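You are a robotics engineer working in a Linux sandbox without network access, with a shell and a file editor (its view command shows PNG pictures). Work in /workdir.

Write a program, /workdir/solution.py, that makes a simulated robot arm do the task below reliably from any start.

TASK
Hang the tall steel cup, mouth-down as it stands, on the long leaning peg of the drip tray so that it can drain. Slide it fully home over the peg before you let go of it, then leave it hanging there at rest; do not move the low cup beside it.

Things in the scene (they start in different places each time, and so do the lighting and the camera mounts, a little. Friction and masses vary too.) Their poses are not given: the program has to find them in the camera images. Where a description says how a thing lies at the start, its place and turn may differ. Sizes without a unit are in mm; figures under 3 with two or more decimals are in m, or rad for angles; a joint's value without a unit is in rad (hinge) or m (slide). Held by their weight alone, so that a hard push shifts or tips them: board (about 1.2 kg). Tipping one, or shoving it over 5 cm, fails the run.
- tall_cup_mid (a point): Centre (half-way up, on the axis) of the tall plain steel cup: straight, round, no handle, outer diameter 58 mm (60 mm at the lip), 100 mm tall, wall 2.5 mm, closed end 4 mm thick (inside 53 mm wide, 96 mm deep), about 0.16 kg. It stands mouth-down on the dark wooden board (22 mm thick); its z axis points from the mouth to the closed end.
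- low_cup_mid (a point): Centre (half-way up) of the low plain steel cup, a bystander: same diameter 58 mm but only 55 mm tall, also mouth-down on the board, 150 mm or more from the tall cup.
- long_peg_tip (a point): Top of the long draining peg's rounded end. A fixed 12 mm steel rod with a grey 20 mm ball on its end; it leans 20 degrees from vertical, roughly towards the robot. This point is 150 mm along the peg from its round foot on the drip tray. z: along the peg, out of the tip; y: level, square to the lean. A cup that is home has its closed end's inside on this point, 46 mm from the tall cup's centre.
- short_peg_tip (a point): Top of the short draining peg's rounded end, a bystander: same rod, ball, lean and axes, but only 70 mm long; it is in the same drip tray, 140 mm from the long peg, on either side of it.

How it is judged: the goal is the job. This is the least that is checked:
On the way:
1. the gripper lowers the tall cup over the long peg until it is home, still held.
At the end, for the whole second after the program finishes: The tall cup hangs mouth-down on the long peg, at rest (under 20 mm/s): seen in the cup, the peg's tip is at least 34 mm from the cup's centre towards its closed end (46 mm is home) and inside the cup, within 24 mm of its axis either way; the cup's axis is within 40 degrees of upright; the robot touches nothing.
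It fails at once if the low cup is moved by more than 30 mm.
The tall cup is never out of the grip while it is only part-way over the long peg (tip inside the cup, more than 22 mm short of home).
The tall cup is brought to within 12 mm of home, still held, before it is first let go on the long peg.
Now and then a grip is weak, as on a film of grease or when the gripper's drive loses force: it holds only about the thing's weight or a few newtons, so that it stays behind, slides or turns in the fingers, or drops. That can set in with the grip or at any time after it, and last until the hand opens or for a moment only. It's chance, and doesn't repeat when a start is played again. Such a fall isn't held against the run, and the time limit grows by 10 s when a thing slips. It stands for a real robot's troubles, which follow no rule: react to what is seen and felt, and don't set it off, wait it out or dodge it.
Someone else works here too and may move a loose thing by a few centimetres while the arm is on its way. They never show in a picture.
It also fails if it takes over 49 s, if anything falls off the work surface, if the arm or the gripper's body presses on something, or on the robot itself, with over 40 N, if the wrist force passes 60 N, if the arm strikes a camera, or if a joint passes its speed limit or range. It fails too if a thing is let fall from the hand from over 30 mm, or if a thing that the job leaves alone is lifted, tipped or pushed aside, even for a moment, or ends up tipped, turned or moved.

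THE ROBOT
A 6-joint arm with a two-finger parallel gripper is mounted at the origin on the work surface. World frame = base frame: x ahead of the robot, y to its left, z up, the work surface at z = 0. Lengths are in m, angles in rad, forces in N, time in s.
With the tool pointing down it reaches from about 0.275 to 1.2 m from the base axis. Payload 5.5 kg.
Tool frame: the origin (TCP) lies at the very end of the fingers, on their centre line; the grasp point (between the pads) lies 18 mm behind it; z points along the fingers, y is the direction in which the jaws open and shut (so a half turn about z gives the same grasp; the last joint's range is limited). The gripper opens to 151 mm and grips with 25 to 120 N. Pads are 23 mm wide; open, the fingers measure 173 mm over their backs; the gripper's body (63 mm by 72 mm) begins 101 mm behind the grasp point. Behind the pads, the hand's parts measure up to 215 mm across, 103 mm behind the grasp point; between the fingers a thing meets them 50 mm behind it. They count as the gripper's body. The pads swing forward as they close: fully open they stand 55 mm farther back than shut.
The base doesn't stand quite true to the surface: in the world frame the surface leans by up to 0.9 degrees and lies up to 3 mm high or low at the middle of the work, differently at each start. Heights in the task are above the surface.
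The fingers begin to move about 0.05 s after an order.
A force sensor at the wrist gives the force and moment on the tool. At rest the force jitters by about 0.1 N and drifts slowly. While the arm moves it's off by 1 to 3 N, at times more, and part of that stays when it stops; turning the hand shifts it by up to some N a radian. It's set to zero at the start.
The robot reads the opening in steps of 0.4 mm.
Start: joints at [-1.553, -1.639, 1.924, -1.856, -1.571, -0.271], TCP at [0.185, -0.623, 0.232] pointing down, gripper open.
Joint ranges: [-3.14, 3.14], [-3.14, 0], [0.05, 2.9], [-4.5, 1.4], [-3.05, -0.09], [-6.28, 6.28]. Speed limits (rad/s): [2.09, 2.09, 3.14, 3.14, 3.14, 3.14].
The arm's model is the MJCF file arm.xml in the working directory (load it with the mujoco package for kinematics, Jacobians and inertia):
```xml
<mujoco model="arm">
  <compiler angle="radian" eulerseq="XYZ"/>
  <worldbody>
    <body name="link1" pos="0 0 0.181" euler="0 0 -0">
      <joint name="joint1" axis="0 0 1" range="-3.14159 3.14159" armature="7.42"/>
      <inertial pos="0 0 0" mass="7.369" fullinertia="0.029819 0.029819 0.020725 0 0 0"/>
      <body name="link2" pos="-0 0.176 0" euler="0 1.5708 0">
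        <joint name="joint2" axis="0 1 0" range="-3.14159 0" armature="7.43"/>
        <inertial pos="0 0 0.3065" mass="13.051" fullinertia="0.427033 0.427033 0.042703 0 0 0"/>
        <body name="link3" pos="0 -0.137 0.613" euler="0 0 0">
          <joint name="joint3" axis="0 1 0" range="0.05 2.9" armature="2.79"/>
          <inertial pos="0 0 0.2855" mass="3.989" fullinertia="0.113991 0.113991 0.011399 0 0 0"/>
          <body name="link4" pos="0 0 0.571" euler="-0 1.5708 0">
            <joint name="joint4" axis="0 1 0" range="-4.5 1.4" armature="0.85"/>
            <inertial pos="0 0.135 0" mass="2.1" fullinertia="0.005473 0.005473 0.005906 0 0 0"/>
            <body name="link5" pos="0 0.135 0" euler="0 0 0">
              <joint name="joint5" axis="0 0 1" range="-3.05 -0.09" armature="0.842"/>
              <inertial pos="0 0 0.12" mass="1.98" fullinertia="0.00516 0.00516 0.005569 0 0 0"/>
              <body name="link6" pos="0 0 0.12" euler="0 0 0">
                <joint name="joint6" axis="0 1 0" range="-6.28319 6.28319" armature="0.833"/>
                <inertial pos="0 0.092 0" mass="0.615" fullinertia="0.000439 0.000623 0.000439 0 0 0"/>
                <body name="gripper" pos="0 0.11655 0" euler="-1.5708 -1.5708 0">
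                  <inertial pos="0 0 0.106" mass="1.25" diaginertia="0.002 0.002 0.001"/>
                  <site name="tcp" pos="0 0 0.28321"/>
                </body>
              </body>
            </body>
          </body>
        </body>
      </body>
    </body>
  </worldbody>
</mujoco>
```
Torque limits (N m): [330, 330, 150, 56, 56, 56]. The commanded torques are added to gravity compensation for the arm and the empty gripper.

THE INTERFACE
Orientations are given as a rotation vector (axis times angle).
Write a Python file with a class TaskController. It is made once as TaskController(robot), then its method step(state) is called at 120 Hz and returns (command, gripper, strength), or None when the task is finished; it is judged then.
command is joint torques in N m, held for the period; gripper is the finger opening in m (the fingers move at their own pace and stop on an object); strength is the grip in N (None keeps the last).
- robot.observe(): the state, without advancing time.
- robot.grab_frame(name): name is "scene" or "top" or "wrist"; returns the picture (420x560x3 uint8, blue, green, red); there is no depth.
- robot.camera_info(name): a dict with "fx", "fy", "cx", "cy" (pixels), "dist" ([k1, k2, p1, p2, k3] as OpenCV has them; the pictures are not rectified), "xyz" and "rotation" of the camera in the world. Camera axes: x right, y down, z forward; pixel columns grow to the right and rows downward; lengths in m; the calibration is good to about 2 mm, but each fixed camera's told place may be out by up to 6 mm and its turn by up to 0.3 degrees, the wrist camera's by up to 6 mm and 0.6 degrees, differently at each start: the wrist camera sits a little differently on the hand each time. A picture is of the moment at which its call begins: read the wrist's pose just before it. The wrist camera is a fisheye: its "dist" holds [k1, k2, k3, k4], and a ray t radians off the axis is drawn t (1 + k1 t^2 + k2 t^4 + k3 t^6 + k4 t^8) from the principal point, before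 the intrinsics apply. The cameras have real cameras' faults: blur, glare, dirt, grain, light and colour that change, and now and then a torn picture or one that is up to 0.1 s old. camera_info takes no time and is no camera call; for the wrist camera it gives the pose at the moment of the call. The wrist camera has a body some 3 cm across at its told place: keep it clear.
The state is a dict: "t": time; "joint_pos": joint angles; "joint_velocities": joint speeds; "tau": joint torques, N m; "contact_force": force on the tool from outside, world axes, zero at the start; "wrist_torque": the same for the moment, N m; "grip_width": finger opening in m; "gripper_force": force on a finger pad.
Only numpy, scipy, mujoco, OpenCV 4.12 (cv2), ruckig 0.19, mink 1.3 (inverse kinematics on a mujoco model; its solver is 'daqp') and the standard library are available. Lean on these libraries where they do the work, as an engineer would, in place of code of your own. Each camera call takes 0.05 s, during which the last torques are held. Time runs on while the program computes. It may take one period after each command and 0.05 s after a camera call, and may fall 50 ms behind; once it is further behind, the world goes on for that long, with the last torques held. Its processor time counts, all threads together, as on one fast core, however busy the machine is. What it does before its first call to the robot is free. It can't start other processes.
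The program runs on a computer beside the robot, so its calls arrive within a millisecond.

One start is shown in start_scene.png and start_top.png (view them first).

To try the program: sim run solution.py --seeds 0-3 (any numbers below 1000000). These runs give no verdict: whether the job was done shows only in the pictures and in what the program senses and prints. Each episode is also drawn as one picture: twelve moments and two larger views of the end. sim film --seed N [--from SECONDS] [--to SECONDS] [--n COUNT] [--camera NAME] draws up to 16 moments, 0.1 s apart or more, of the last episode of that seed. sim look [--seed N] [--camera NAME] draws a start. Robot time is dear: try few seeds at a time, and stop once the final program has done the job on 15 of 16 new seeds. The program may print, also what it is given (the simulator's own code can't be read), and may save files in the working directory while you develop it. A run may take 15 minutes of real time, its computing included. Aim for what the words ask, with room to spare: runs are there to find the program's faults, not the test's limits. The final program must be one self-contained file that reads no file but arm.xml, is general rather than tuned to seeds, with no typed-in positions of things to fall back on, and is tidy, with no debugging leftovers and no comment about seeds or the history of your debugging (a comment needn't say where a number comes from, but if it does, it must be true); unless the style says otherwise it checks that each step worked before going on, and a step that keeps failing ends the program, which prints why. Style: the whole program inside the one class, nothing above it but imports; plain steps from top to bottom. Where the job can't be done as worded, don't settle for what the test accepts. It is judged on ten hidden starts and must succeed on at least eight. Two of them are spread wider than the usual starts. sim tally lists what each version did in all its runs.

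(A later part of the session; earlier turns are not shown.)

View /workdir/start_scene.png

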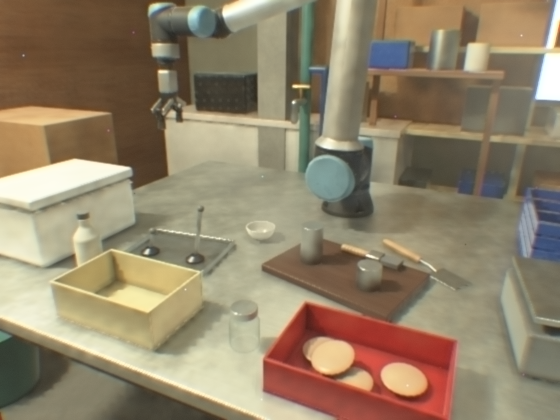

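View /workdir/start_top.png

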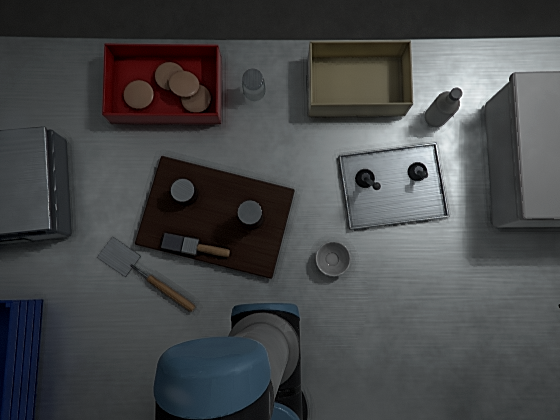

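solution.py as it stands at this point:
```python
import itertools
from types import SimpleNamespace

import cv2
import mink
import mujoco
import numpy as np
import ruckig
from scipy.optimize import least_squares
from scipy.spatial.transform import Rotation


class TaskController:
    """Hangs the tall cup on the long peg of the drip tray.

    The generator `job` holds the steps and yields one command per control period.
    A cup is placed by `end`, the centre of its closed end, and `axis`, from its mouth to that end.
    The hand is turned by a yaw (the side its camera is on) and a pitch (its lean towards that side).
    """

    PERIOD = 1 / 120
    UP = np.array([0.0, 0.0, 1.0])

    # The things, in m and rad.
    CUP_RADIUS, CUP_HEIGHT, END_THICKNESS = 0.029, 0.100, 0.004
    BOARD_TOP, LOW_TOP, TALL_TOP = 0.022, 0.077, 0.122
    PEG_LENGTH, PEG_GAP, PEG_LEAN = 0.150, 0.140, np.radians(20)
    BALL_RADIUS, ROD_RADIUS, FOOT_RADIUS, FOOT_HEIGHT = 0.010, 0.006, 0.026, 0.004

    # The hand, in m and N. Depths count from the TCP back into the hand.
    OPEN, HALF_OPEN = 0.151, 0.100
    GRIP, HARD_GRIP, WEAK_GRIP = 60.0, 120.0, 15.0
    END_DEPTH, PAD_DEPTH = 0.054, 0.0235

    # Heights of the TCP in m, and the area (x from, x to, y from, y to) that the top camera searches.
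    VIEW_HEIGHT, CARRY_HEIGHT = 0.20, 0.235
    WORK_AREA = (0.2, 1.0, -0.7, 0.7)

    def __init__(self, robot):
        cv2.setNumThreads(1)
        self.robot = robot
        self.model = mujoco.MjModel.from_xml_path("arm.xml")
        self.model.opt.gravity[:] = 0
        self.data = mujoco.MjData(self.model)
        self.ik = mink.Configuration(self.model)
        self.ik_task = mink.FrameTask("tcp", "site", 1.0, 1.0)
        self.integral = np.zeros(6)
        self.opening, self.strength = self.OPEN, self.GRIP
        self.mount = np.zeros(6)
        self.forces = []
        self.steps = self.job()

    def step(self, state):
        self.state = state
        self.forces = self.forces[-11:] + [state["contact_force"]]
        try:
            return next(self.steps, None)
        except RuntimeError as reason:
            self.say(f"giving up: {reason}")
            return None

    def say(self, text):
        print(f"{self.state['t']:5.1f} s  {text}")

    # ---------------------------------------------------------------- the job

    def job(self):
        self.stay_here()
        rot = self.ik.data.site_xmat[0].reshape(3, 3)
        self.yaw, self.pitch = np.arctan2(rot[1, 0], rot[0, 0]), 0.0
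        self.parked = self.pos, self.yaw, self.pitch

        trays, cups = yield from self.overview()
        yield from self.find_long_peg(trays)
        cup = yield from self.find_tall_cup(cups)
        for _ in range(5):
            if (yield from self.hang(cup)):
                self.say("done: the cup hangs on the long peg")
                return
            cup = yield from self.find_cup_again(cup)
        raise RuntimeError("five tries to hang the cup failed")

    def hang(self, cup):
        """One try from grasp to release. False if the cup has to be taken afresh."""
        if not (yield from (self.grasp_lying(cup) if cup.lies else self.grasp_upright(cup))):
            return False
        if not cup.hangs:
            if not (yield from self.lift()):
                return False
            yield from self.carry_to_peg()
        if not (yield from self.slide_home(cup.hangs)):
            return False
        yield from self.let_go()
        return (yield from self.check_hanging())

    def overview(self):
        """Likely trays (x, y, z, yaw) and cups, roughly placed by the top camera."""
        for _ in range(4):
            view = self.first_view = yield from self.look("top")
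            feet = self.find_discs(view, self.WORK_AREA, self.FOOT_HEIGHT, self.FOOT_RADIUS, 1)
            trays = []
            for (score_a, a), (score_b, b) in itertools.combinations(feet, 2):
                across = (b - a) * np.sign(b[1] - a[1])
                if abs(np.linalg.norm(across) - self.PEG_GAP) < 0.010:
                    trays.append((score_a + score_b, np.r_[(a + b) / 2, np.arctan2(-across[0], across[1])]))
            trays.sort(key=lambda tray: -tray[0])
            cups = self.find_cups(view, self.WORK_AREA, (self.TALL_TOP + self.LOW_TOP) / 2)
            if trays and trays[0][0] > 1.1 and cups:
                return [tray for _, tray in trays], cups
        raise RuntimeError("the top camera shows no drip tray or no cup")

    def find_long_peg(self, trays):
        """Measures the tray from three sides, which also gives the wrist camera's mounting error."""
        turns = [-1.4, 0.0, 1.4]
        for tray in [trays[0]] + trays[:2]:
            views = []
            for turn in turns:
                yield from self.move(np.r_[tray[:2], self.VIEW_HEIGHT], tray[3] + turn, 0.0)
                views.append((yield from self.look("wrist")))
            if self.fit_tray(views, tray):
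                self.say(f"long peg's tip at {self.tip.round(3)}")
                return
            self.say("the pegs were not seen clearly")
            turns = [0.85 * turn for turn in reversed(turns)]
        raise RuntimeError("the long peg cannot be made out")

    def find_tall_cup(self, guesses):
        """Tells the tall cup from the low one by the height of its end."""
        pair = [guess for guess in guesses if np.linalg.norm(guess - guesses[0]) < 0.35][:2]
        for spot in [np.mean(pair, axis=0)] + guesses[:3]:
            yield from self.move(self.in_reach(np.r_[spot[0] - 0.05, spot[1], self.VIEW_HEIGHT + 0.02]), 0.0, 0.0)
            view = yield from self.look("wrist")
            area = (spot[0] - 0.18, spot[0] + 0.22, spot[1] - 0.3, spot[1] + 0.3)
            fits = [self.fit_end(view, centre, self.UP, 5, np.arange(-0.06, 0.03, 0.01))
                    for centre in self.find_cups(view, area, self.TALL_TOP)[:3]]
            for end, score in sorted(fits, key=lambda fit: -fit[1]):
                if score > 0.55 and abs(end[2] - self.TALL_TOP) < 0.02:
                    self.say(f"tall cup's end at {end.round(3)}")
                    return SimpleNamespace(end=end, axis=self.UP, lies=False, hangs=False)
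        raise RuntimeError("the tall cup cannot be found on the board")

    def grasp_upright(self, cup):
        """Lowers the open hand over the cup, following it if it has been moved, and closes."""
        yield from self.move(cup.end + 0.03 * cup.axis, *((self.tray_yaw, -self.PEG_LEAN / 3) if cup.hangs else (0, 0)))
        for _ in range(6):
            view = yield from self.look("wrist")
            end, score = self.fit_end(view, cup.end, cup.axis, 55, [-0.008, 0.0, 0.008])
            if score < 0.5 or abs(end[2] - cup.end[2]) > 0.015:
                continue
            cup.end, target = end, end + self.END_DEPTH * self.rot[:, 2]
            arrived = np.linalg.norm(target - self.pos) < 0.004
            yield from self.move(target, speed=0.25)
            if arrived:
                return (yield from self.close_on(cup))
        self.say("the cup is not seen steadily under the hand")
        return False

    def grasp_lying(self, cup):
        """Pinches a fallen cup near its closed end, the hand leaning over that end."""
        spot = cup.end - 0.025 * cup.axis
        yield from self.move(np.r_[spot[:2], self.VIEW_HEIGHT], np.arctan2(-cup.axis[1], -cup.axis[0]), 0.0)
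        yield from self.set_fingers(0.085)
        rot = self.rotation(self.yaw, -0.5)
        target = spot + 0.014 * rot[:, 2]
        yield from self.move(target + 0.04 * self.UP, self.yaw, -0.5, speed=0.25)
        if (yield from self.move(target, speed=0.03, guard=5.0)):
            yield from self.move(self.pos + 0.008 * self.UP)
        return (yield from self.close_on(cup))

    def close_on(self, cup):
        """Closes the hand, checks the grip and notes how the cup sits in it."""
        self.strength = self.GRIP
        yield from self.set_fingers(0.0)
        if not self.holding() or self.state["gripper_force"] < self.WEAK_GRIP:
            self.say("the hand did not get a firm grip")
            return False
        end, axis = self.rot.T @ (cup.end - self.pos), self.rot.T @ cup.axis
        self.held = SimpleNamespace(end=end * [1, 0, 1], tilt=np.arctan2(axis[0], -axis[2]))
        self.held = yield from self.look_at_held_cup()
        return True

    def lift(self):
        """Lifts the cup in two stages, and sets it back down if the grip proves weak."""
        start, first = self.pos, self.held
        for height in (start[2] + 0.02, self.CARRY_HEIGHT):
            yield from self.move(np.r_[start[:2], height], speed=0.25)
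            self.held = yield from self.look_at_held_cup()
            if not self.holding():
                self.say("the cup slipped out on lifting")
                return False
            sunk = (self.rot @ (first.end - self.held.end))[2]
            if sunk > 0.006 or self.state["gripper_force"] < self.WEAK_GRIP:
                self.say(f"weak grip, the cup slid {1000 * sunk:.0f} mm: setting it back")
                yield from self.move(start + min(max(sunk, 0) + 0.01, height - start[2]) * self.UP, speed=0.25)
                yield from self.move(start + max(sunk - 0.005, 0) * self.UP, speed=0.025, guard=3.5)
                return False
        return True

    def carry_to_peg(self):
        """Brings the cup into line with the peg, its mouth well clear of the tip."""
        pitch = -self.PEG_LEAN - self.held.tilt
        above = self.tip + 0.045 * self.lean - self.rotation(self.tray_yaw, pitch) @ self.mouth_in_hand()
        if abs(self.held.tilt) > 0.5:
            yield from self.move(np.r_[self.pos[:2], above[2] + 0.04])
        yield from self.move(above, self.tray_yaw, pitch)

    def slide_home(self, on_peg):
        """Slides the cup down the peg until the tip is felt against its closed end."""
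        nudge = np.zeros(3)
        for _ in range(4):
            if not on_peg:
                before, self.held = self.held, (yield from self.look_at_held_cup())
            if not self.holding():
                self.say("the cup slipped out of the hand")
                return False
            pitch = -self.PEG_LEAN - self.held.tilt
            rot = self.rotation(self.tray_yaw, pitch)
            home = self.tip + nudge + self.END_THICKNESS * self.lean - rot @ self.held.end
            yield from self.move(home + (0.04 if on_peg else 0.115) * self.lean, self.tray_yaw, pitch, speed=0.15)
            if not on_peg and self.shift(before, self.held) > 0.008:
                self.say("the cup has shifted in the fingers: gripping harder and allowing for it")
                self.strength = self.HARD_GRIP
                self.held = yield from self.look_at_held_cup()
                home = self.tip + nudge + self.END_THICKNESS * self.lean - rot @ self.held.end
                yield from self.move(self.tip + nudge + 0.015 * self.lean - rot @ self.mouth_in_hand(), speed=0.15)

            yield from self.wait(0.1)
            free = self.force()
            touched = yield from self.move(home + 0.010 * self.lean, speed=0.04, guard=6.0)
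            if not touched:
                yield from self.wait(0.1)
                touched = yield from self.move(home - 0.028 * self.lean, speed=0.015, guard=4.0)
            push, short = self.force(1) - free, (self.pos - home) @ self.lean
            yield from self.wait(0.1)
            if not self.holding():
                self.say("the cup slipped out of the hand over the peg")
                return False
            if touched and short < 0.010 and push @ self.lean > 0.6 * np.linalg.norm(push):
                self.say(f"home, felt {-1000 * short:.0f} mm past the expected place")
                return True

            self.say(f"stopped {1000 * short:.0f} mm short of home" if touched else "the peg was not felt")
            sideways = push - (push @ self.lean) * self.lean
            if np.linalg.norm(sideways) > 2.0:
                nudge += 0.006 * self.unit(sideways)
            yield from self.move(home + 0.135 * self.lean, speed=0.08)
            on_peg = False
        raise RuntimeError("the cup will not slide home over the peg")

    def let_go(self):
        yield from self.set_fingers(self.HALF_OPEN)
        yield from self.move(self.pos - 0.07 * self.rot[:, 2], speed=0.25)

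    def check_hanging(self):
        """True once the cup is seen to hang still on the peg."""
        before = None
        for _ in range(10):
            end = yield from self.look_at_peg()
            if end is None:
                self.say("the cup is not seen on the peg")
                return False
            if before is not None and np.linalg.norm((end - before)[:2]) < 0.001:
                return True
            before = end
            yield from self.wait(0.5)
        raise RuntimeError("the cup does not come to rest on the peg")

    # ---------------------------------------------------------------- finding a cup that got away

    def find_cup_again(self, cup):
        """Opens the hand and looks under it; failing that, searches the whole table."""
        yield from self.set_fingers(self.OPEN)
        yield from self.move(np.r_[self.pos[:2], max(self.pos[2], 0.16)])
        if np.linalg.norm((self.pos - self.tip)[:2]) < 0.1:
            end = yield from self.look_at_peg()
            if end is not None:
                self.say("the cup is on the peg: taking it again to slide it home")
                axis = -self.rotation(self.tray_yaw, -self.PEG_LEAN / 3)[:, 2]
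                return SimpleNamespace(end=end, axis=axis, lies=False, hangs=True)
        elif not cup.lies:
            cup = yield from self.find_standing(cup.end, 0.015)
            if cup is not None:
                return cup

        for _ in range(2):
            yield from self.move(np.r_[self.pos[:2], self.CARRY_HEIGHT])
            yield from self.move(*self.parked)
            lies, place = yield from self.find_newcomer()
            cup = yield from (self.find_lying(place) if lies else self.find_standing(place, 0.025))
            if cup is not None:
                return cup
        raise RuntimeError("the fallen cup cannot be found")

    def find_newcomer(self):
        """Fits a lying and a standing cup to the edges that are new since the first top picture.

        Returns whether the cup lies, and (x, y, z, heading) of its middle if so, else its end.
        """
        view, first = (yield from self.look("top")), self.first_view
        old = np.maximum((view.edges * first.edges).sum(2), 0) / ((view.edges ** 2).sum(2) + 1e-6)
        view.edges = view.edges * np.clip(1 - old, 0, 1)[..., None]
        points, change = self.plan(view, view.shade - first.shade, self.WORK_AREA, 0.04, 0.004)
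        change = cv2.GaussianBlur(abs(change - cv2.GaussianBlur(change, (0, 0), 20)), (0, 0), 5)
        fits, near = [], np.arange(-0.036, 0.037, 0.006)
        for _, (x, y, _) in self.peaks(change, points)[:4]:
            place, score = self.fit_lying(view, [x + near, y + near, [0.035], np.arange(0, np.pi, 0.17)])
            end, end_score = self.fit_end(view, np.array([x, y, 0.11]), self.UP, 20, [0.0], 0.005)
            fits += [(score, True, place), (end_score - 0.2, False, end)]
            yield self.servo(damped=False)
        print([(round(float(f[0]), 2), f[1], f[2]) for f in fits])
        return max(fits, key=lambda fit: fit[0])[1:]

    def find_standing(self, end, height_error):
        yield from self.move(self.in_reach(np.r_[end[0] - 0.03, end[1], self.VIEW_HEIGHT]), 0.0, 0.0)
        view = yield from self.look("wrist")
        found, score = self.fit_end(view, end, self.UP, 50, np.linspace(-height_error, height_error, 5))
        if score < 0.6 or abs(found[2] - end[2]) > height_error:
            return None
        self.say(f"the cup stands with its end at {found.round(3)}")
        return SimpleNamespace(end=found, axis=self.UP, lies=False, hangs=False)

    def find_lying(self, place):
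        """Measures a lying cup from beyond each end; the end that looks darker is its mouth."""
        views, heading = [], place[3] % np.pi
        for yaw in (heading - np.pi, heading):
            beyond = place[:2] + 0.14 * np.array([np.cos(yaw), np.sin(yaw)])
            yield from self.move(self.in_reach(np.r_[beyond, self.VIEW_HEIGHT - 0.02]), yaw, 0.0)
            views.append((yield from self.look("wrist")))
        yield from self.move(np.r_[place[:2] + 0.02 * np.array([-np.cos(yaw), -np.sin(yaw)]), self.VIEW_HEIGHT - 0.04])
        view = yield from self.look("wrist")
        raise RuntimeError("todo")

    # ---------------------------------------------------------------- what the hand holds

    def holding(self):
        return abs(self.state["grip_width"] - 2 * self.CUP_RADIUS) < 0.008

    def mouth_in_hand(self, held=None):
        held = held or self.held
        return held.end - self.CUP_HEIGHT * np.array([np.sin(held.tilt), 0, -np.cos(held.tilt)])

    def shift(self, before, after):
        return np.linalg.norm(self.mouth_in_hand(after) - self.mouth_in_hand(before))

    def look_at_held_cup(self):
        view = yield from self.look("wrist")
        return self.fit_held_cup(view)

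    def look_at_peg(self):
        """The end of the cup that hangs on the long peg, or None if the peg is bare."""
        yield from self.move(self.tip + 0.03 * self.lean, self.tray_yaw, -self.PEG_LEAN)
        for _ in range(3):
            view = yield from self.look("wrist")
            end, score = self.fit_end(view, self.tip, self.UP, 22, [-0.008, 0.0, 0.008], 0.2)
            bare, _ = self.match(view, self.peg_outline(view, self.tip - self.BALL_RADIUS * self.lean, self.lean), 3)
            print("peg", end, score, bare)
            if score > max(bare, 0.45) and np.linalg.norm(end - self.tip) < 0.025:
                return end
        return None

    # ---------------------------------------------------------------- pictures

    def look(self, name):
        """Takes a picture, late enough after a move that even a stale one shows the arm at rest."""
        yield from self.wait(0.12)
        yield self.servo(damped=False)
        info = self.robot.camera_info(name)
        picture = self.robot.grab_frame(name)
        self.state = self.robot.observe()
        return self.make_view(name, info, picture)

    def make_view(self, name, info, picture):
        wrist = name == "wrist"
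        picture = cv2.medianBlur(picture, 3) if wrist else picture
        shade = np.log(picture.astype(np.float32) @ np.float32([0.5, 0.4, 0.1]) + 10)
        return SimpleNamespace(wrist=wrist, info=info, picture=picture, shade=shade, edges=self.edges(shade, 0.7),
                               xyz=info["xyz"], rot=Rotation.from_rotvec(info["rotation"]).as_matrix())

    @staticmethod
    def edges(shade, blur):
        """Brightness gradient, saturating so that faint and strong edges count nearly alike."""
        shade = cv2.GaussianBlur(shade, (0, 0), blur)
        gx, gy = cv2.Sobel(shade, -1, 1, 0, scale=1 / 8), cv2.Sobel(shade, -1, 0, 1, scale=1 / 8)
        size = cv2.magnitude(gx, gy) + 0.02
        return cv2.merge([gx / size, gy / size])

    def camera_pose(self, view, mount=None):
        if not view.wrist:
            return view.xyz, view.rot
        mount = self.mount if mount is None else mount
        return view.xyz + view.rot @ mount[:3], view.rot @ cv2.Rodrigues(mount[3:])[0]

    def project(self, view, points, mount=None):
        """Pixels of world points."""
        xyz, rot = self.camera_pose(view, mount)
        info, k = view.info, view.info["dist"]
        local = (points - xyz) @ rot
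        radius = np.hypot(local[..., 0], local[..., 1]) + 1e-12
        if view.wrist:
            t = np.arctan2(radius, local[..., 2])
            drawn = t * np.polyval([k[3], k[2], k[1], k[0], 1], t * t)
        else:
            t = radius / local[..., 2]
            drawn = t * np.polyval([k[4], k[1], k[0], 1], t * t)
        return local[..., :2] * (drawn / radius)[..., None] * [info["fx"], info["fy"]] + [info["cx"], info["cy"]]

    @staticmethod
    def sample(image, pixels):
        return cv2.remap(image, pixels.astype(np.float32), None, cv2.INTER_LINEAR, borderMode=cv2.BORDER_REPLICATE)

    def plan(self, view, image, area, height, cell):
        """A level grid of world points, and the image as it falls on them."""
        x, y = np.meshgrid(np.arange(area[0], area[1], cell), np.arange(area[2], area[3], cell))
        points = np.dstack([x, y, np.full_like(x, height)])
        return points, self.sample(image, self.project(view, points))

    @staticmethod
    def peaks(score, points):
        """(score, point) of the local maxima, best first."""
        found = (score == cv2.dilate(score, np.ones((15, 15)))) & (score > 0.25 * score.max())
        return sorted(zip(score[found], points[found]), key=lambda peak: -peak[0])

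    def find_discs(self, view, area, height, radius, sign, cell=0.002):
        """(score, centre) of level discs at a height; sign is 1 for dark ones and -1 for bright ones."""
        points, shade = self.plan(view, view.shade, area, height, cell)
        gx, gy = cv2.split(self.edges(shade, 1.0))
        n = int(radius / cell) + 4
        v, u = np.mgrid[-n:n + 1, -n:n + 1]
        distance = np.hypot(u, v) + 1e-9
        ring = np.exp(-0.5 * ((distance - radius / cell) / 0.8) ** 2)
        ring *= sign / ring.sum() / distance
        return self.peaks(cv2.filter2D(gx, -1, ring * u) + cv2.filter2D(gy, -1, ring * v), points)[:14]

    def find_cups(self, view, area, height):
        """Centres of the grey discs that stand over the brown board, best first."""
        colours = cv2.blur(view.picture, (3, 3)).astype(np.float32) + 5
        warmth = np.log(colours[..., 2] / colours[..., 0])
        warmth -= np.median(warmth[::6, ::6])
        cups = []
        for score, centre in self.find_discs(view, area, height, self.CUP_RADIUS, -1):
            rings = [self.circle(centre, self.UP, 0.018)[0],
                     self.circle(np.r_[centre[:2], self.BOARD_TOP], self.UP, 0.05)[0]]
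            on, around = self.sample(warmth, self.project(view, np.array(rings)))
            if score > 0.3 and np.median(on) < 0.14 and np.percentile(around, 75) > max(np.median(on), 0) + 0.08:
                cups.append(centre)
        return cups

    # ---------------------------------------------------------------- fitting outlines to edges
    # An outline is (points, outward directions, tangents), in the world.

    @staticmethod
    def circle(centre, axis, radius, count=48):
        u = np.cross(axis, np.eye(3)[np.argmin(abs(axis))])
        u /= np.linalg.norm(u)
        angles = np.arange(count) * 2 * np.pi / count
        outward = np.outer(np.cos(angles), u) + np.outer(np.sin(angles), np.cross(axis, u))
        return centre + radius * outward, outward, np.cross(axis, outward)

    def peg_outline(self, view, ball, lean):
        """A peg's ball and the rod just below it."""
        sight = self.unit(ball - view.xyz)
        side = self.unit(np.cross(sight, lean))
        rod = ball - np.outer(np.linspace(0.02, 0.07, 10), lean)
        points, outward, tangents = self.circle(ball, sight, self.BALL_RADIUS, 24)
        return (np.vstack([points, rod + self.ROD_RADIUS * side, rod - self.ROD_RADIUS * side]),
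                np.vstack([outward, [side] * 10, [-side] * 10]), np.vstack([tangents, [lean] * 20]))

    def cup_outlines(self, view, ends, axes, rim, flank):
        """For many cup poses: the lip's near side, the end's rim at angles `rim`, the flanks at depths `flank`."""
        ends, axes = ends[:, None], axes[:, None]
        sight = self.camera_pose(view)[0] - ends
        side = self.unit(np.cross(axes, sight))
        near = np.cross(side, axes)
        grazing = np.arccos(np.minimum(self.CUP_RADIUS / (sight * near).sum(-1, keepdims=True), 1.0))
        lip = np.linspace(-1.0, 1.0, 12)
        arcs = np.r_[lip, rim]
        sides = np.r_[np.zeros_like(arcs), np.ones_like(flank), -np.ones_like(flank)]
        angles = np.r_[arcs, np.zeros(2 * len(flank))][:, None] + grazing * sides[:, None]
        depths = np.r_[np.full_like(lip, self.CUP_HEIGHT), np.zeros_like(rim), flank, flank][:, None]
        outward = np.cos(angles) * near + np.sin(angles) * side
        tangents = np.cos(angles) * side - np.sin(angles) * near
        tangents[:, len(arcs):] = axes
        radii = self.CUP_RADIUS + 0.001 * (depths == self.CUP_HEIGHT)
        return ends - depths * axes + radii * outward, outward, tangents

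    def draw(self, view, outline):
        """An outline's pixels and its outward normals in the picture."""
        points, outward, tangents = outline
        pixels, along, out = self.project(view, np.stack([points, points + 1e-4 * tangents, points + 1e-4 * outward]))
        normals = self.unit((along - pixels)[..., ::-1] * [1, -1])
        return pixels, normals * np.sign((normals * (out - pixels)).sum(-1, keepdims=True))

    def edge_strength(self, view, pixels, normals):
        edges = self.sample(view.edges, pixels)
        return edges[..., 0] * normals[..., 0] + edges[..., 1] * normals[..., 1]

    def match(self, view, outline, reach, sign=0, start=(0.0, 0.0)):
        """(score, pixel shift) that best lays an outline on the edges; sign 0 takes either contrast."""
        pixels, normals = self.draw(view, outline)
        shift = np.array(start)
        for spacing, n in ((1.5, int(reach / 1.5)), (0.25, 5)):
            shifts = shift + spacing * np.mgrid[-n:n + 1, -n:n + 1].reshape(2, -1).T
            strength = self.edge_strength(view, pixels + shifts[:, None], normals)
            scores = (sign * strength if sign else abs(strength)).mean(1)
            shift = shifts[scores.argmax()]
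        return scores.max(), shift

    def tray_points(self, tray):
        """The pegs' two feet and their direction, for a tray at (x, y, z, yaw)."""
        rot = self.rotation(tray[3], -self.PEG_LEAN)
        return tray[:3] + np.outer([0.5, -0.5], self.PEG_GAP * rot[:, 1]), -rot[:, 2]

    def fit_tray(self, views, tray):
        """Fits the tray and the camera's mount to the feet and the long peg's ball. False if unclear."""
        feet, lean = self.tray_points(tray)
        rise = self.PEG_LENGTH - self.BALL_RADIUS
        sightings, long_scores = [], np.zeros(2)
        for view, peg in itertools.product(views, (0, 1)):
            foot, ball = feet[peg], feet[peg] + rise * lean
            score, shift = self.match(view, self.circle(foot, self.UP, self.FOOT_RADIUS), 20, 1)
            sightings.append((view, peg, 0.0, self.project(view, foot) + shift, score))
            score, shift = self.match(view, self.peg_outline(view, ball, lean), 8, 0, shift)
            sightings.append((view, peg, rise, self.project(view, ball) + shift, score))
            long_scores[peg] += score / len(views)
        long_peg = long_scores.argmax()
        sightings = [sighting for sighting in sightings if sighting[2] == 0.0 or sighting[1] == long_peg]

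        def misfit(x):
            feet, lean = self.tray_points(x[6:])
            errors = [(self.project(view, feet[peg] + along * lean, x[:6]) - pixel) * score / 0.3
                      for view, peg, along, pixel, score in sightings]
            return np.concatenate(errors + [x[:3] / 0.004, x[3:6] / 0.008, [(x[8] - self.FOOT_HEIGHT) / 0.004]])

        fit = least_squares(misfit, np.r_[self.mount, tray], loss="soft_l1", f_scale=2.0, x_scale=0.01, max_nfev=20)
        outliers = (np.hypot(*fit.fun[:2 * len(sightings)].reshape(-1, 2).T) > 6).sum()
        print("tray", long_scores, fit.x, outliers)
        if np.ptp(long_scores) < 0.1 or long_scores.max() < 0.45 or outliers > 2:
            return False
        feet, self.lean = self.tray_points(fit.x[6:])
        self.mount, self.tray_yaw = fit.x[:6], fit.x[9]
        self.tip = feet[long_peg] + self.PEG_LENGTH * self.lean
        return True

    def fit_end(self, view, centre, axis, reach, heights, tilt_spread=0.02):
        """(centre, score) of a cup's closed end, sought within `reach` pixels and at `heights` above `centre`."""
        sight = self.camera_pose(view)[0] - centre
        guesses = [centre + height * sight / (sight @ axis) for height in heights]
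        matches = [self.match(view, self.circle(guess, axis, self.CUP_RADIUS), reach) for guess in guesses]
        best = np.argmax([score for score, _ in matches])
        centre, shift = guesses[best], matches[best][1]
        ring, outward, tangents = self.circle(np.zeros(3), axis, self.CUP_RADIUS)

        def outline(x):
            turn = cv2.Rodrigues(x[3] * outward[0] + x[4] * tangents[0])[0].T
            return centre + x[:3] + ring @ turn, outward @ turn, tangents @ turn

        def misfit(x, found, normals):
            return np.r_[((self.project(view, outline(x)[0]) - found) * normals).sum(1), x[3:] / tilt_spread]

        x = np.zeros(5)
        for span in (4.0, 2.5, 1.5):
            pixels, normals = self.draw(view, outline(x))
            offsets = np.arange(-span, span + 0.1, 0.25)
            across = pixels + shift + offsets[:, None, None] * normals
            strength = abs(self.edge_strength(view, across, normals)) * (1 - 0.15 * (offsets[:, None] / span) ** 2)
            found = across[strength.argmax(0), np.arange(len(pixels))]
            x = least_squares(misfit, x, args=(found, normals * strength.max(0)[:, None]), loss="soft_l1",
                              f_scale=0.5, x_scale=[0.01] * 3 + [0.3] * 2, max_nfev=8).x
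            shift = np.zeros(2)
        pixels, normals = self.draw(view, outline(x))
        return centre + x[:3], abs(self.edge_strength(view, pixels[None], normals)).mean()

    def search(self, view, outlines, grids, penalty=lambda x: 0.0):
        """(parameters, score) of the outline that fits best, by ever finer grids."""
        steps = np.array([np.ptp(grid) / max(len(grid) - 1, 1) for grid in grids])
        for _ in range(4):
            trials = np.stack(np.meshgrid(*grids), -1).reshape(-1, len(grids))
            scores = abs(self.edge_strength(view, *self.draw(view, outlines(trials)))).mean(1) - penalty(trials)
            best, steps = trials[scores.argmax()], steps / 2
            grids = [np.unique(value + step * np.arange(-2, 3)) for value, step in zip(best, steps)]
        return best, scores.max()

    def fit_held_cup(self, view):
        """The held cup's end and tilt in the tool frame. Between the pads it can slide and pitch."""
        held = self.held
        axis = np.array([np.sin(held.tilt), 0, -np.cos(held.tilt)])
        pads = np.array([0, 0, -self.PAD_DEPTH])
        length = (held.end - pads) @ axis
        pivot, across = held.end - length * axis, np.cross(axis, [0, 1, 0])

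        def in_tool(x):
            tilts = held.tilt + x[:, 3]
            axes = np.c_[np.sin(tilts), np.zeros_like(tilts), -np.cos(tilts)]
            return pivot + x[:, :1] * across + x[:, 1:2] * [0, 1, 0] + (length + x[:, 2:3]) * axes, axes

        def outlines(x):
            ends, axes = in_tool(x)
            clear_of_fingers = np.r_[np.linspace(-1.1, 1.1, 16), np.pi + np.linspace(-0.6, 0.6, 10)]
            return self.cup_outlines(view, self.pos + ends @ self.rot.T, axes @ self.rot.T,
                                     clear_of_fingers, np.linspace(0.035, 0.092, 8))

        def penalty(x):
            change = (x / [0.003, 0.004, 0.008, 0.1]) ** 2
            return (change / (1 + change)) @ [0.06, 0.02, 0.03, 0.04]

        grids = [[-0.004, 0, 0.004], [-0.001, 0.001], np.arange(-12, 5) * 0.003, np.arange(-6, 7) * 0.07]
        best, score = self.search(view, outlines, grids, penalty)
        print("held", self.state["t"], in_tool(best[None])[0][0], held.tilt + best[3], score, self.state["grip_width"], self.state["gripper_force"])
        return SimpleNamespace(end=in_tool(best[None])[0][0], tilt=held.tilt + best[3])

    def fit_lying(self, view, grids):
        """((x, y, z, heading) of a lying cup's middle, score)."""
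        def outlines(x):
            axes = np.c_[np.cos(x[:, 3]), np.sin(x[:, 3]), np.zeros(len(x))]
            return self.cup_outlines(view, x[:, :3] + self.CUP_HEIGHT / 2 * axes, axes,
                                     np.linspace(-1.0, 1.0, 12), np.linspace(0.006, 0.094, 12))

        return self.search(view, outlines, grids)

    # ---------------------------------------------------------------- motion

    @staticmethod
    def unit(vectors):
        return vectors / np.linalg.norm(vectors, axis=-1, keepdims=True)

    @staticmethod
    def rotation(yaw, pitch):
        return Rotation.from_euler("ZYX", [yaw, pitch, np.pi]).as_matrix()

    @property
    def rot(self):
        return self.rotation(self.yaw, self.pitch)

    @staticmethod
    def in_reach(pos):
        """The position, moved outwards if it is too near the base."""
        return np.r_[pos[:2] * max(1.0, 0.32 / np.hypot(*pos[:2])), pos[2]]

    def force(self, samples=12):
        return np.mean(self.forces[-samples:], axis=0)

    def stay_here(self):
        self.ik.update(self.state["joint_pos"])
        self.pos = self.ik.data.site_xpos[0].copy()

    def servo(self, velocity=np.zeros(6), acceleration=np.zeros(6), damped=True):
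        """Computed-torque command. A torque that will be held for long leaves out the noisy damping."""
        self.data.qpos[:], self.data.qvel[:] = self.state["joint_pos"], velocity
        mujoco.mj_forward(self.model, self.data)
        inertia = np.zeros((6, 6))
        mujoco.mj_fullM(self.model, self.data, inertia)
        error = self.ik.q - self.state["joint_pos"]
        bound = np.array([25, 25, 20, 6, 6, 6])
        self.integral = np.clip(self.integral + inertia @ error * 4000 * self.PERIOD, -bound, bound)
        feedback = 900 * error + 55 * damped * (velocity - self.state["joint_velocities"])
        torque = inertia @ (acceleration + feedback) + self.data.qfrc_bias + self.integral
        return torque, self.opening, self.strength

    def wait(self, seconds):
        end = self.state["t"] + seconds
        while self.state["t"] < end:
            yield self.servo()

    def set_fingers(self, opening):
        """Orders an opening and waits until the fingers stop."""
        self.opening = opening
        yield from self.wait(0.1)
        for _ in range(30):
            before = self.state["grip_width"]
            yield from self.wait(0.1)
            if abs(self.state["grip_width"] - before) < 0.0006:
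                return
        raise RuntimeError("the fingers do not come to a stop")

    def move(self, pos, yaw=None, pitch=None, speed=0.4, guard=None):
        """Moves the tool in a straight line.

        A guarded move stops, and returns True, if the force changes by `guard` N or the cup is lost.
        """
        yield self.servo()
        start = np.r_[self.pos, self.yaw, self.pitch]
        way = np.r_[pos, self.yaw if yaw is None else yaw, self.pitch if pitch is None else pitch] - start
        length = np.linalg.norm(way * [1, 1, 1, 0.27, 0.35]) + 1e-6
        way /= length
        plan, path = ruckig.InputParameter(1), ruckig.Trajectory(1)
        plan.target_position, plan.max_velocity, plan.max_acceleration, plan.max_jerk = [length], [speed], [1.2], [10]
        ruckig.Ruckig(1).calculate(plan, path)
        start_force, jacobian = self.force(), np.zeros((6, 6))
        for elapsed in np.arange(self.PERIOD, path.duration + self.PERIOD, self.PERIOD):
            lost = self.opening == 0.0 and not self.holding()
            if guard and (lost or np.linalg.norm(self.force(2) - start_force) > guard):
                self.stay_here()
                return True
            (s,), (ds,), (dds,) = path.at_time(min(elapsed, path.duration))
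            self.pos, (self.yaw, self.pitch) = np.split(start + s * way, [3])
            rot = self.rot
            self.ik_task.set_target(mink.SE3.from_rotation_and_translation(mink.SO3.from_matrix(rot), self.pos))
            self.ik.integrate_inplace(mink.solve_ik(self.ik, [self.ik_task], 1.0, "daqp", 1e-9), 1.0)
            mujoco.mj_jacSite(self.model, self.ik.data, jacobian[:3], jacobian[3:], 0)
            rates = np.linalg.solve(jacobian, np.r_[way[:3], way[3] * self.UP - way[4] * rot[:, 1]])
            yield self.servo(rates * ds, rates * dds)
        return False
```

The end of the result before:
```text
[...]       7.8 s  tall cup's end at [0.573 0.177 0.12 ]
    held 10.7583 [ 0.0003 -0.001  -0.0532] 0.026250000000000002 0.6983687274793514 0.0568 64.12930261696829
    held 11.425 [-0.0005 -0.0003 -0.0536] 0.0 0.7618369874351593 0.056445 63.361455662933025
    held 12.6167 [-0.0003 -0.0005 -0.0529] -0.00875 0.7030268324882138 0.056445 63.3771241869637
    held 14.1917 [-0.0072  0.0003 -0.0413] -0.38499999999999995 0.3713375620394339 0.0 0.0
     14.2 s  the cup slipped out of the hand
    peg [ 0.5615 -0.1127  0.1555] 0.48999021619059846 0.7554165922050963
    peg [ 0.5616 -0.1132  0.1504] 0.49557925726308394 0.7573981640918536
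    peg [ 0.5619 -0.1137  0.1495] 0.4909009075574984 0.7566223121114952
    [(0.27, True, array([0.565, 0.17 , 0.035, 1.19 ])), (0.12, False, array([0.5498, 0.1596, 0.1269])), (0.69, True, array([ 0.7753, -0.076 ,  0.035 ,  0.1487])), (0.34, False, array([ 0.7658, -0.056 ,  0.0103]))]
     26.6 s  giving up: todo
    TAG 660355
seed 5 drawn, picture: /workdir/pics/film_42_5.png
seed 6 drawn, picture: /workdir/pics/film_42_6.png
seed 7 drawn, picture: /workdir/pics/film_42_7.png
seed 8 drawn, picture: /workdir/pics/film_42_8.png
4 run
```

```bash
cd /workdir; for t in 609200 646209 559213 660355; do cp data/r_$t.pkl data/lie_$t.pkl; done; python - <<'E'
import pickle,cv2,numpy as np
rows=[]
for t in ('609200','646209','559213','660355'):
    d=pickle.load(open('data/lie_%s.pkl'%t,'rb'));R=d['rec']
    rows.append(np.hstack([(255*(r['picture']/255.)**.7).astype(np.uint8) for r in R[-4:]]))
cv2.imwrite('pics/a.png',np.vstack(rows))
E
```

View /workdir/pics/a.png

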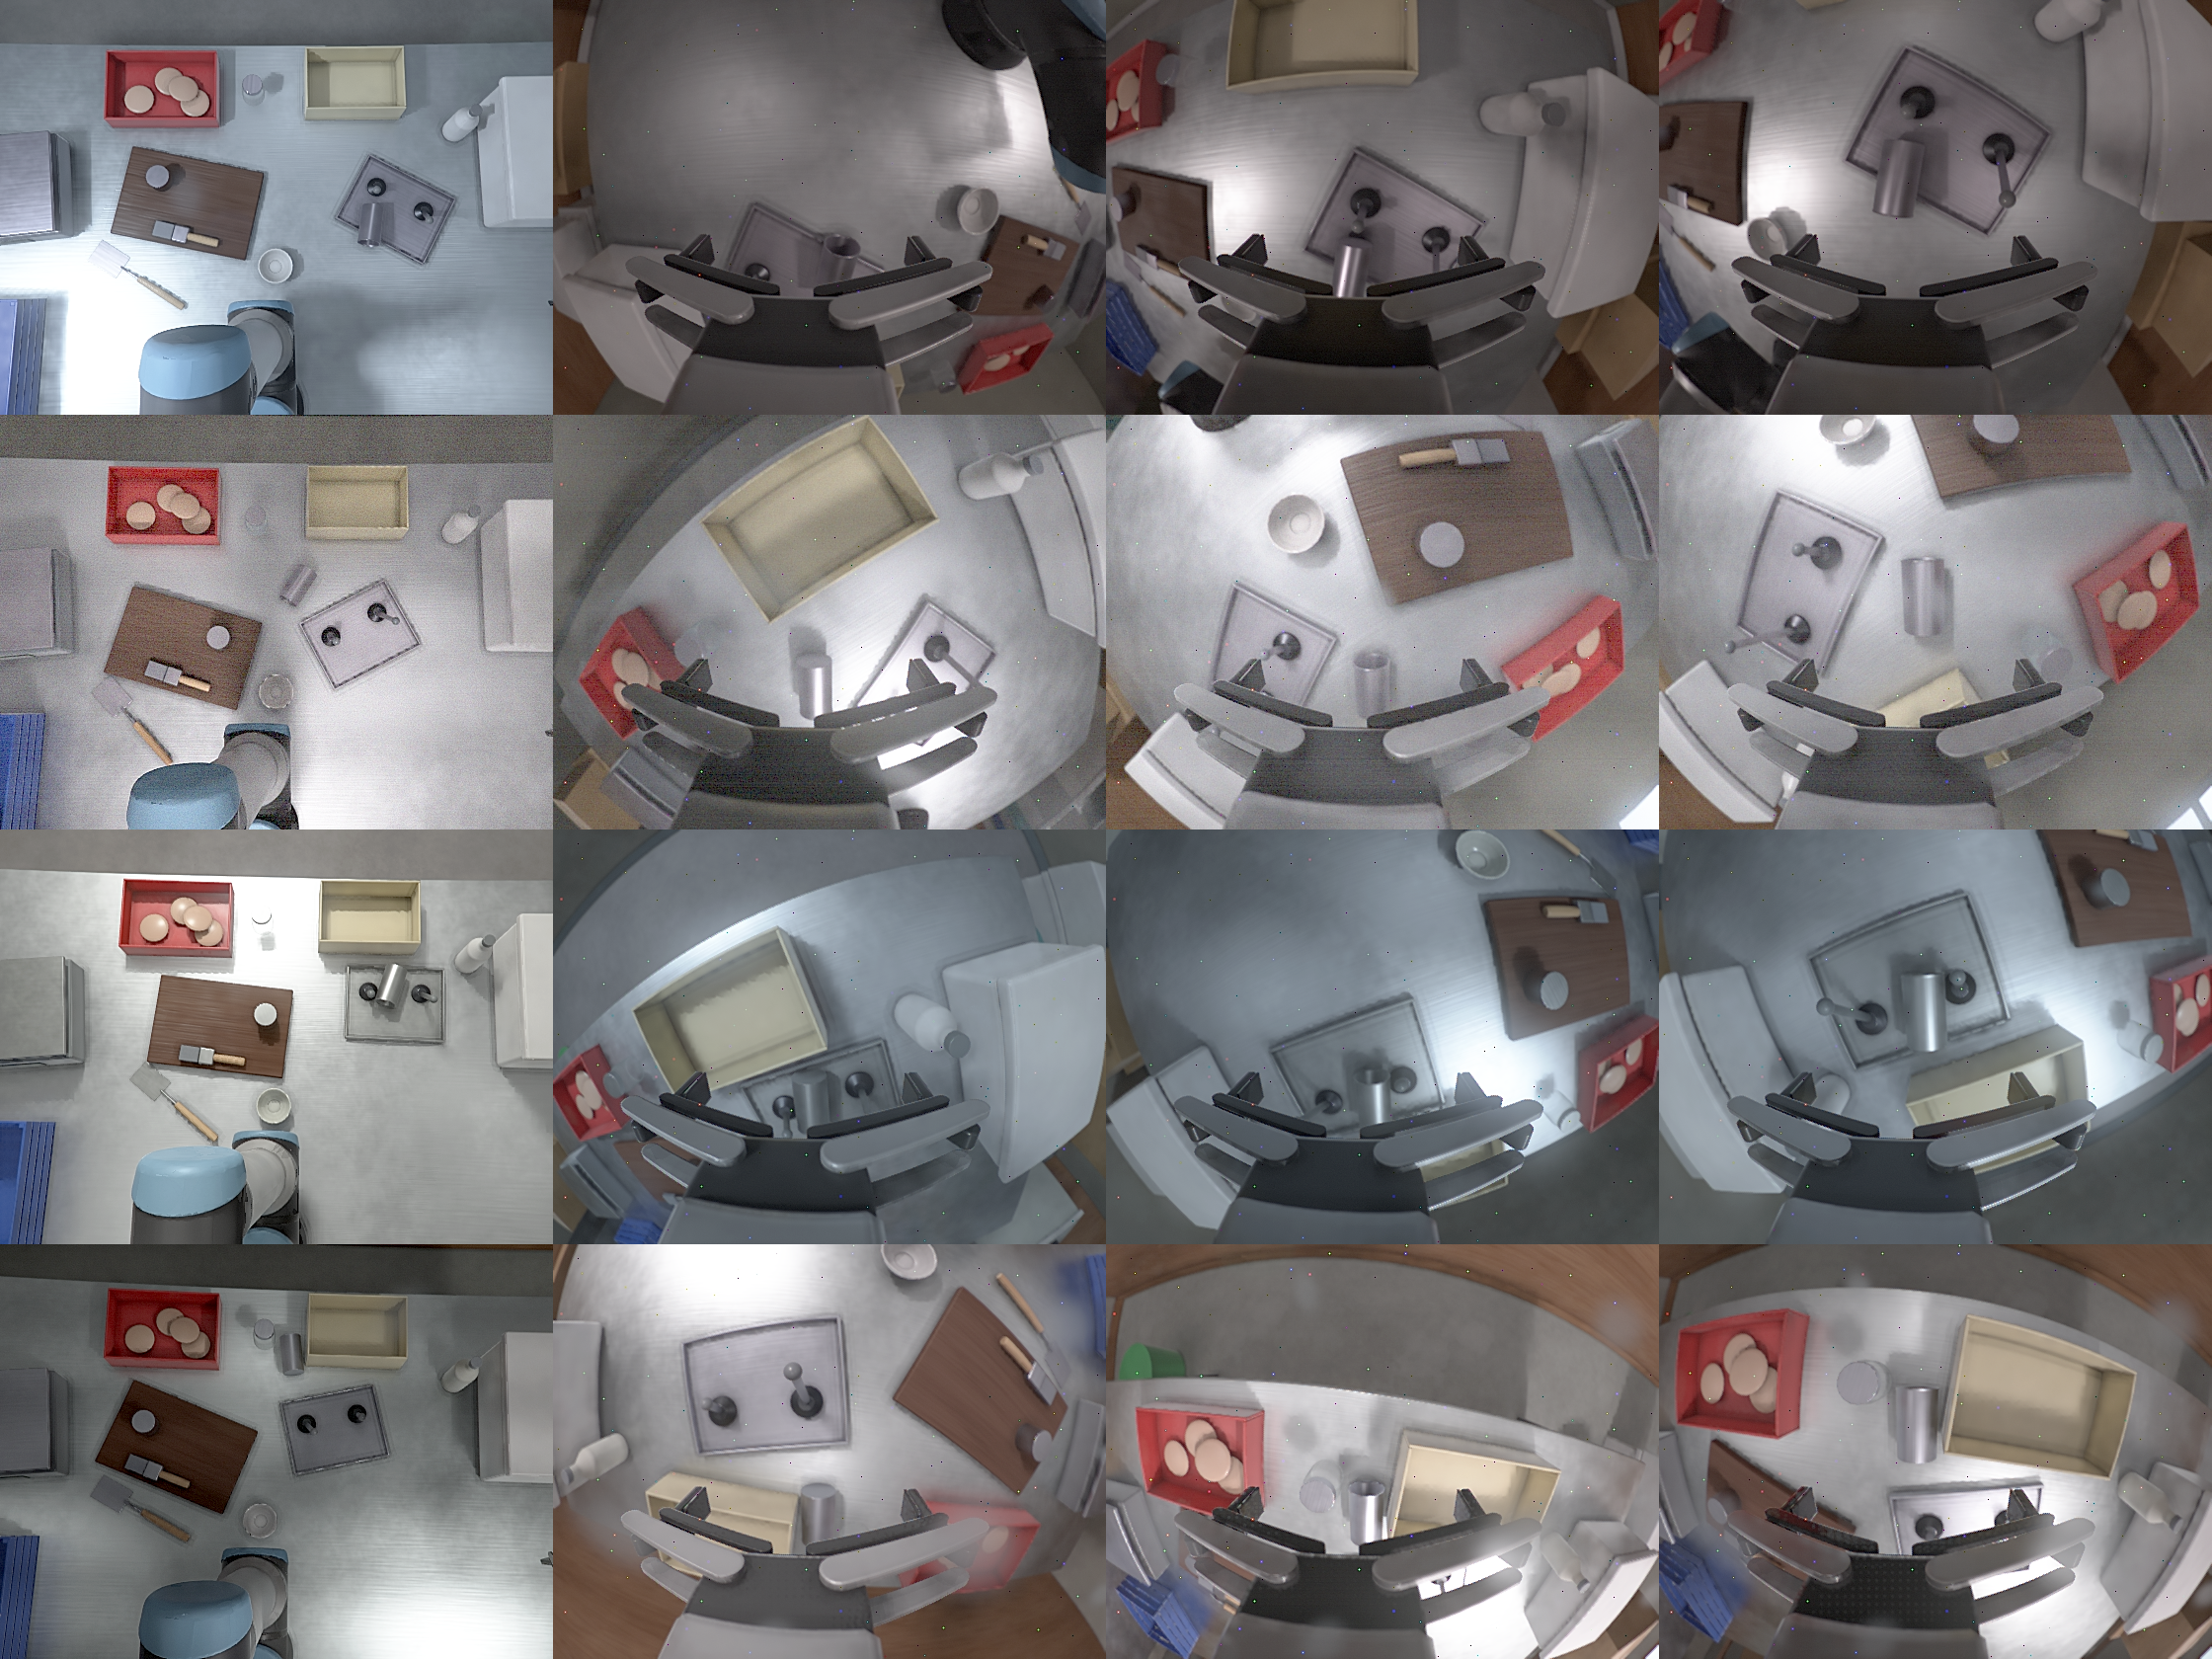

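```bash
cd /workdir; python - <<'E'
s=open('solution.py').read()
def rep(a,b):
    global s
    assert a in s,a
    s=s.replace(a,b)
i=s.index('    def find_lying');j=s.index('    # ---------------------------------------------------------------- what the hand')
s=s[:i]+'''    def find_lying(self, place):
        """Looks at a lying cup from beyond each end and from above."""
        views, heading = [], place[3] % np.pi
        for yaw, beyond in ((heading - np.pi, 0.12), (heading, 0.12), (heading, -0.02)):
            spot = np.r_[place[:2] + beyond * np.array([np.cos(yaw), np.sin(yaw)]), self.VIEW_HEIGHT - 0.03]
            yield from self.move(self.in_reach(spot), yaw, 0.0)
            views.append((yield from self.look("wrist")))
        return self.measure_lying(views, np.r_[place[:3], heading, 0.0])

    def measure_lying(self, views, place):
        """The mouth is the end whose shading is the less even, as it shows the curved inside."""
        near, fine = np.arange(-0.024, 0.025, 0.004), np.array([-1.0, 0.0, 1.0])
        place, score = self.fit_lying(views[2:], [place[0] + near, place[1] + near, [0.03, 0.045],
                                                  place[3] + 0.07 * np.arange(-3, 4), [0.0]])
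        if score < 0.45:
            return None
        place, _ = self.fit_lying(views, place[:, None] + np.outer([0.002, 0.002, 0.006, 0.02, 0.12], fine))
        (axis,) = self.lying_axes(place[None])
        unevenness = []
        for view, sign in zip(views, (-1, 1)):
            centre = place[:3] + sign * self.CUP_HEIGHT / 2 * axis
            _, shift = self.match(view, self.circle(centre, axis, self.CUP_RADIUS), 2)
            face = np.array([self.circle(centre, axis, radius)[0] for radius in (0.008, 0.014, 0.02)])
            unevenness.append(self.sample(view.shade, self.project(view, face) + shift).std())
        print("lying", place, score, unevenness)
        axis = axis if unevenness[1] < unevenness[0] else -axis
        self.say(f"the cup lies at {place[:3].round(3)}")
        return SimpleNamespace(end=place[:3] + self.CUP_HEIGHT / 2 * axis, axis=axis, lies=True, hangs=False)

'''+s[j:]
i=s.index('    def fit_lying');j=s.index('    # ---------------------------------------------------------------- motion')
s=s[:i]+'''    @staticmethod
    def lying_axes(places):
        heading, slope = places[:, 3], places[:, 4]
        return np.c_[np.cos(heading) * np.cos(slope), np.sin(heading) * np.cos(slope), np.sin(slope)]

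    def fit_lying(self, views, grids):
        """(place, score) of a lying cup; the place is its middle's x, y and z, its heading and its slope."""
        def outlines(view, places):
            axes = self.lying_axes(places)
            return self.cup_outlines(view, places[:, :3] + self.CUP_HEIGHT / 2 * axes, axes,
                                     np.linspace(-1.0, 1.0, 12), np.linspace(0.006, 0.094, 10))

        return self.search(views, outlines, grids)

'''+s[j:]
rep("def search(self, view, outlines","def search(self, views, outlines")
rep('''            scores = abs(self.edge_strength(view, *self.draw(view, outlines(trials)))).mean(1) - penalty(trials)
''','''            strengths = [abs(self.edge_strength(view, *self.draw(view, outlines(view, trials)))) for view in views]
            scores = np.mean(strengths, axis=(0, 2)) - penalty(trials)
''')
rep("step * np.arange(-2, 3))","step * np.arange(-spread, spread + 1))")
rep("        for _ in range(4):\n            trials =","        spread = 2 if len(views) == 1 else 1\n        for _ in range(4):\n            trials =")
rep("        def outlines(x):\n            ends","        def outlines(view, x):\n            ends")
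rep("self.search(view, outlines, grids, penalty)","self.search([view], outlines, grids, penalty)")
rep("self.fit_lying(view, [x + near, y + near, [0.035], np.arange(0, np.pi, 0.17)])","self.fit_lying([view], [x + near, y + near, [0.035], np.arange(0, np.pi, 0.17), [0.0]])")
open('solution.py','w').write(s)
E
cat > dev/v7.py <<'E'
import pickle,glob,cv2,numpy as np,time,sys
sys.path.insert(0,'.')
from solution import TaskController as T
np.set_printoptions(precision=4,suppress=True,linewidth=160)
s=T(None);t=[];s.state={'t':0}
for tag,pl in (('609200',[0.458 , -0.3082,  0.035 ,  0.,0]),('646209',[ 0.6165, -0.0902,  0.035 ,  2.5713,0]),('559213',[ 0.6533, -0.312 ,  0.035 ,  2.7837,0]),('660355',[0.7753, -0.076 ,  0.035 ,  0.1487,0])):
    R=pickle.load(open('data/lie_%s.pkl'%tag,'rb'))['rec'][-3:];s.mount=R[0]['mount']
    V=[s.make_view('wrist',r['info'],r['picture']) for r in R];t0=time.time();c=s.measure_lying(V,np.array(pl));print(c,time.time()-t0)
    for v in V:
        px,_=s.draw(v,s.cup_outlines(v,c.end[None],c.axis[None],np.linspace(-3,3,24),np.linspace(0,.1,10)))
        big=cv2.resize((255*(v.picture/255.)**.7).astype(np.uint8),None,fx=4,fy=4,interpolation=cv2.INTER_CUBIC)
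        for u in px[0]:cv2.circle(big,tuple(int(x) for x in u*4+1.5),1,(0,0,255),-1)
        u,w=(px[0].mean(0)*4).astype(int);t.append(big[w-200:w+200,u-150:u+150])
cv2.imwrite('pics/a.png',np.vstack([np.hstack(t[i:i+6]) for i in range(0,len(t),6)]))
E
python dev/v7.py
```

View /workdir/pics/a.png

```text
lying [ 0.467  -0.3162  0.0188 -0.0375 -0.075 ] 0.6102176460754726 [np.float32(0.11880902), np.float32(0.17977491)]
  0.0 s  the cup lies at [ 0.467 -0.316  0.019]
namespace(end=array([ 0.4172, -0.3143,  0.0225]), axis=array([-0.9965,  0.0374,  0.0749]), lies=True, hangs=False) 0.13739418983459473
lying [ 0.6198 -0.088   0.0259  2.5838 -0.015 ] 0.6637380958522441 [np.float32(0.042596072), np.float32(0.08021223)]
  0.0 s  the cup lies at [ 0.62  -0.088  0.026]
namespace(end=array([ 0.6622, -0.1144,  0.0266]), axis=array([ 0.8483, -0.5293,  0.015 ]), lies=True, hangs=False) 0.12411117553710938
lying [ 0.6513 -0.3173  0.0315  2.8025  0.03  ] 0.6879799067081314 [np.float32(0.116404854), np.float32(0.15312783)]
  0.0 s  the cup lies at [ 0.651 -0.317  0.032]
namespace(end=array([ 0.6984, -0.3339,  0.03  ]), axis=array([ 0.9426, -0.3325, -0.03  ]), lies=True, hangs=False) 0.12865996360778809
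lying [ 0.7801 -0.0882  0.0128  0.2037  0.075 ] 0.65638980820442 [np.float32(0.13074751), np.float32(0.15358783)]
  0.0 s  the cup lies at [ 0.78  -0.088  0.013]
namespace(end=array([ 0.7312, -0.0983,  0.009 ]), axis=array([-0.9766, -0.2017, -0.0749]), lies=True, hangs=False) 0.12433242797851562
```

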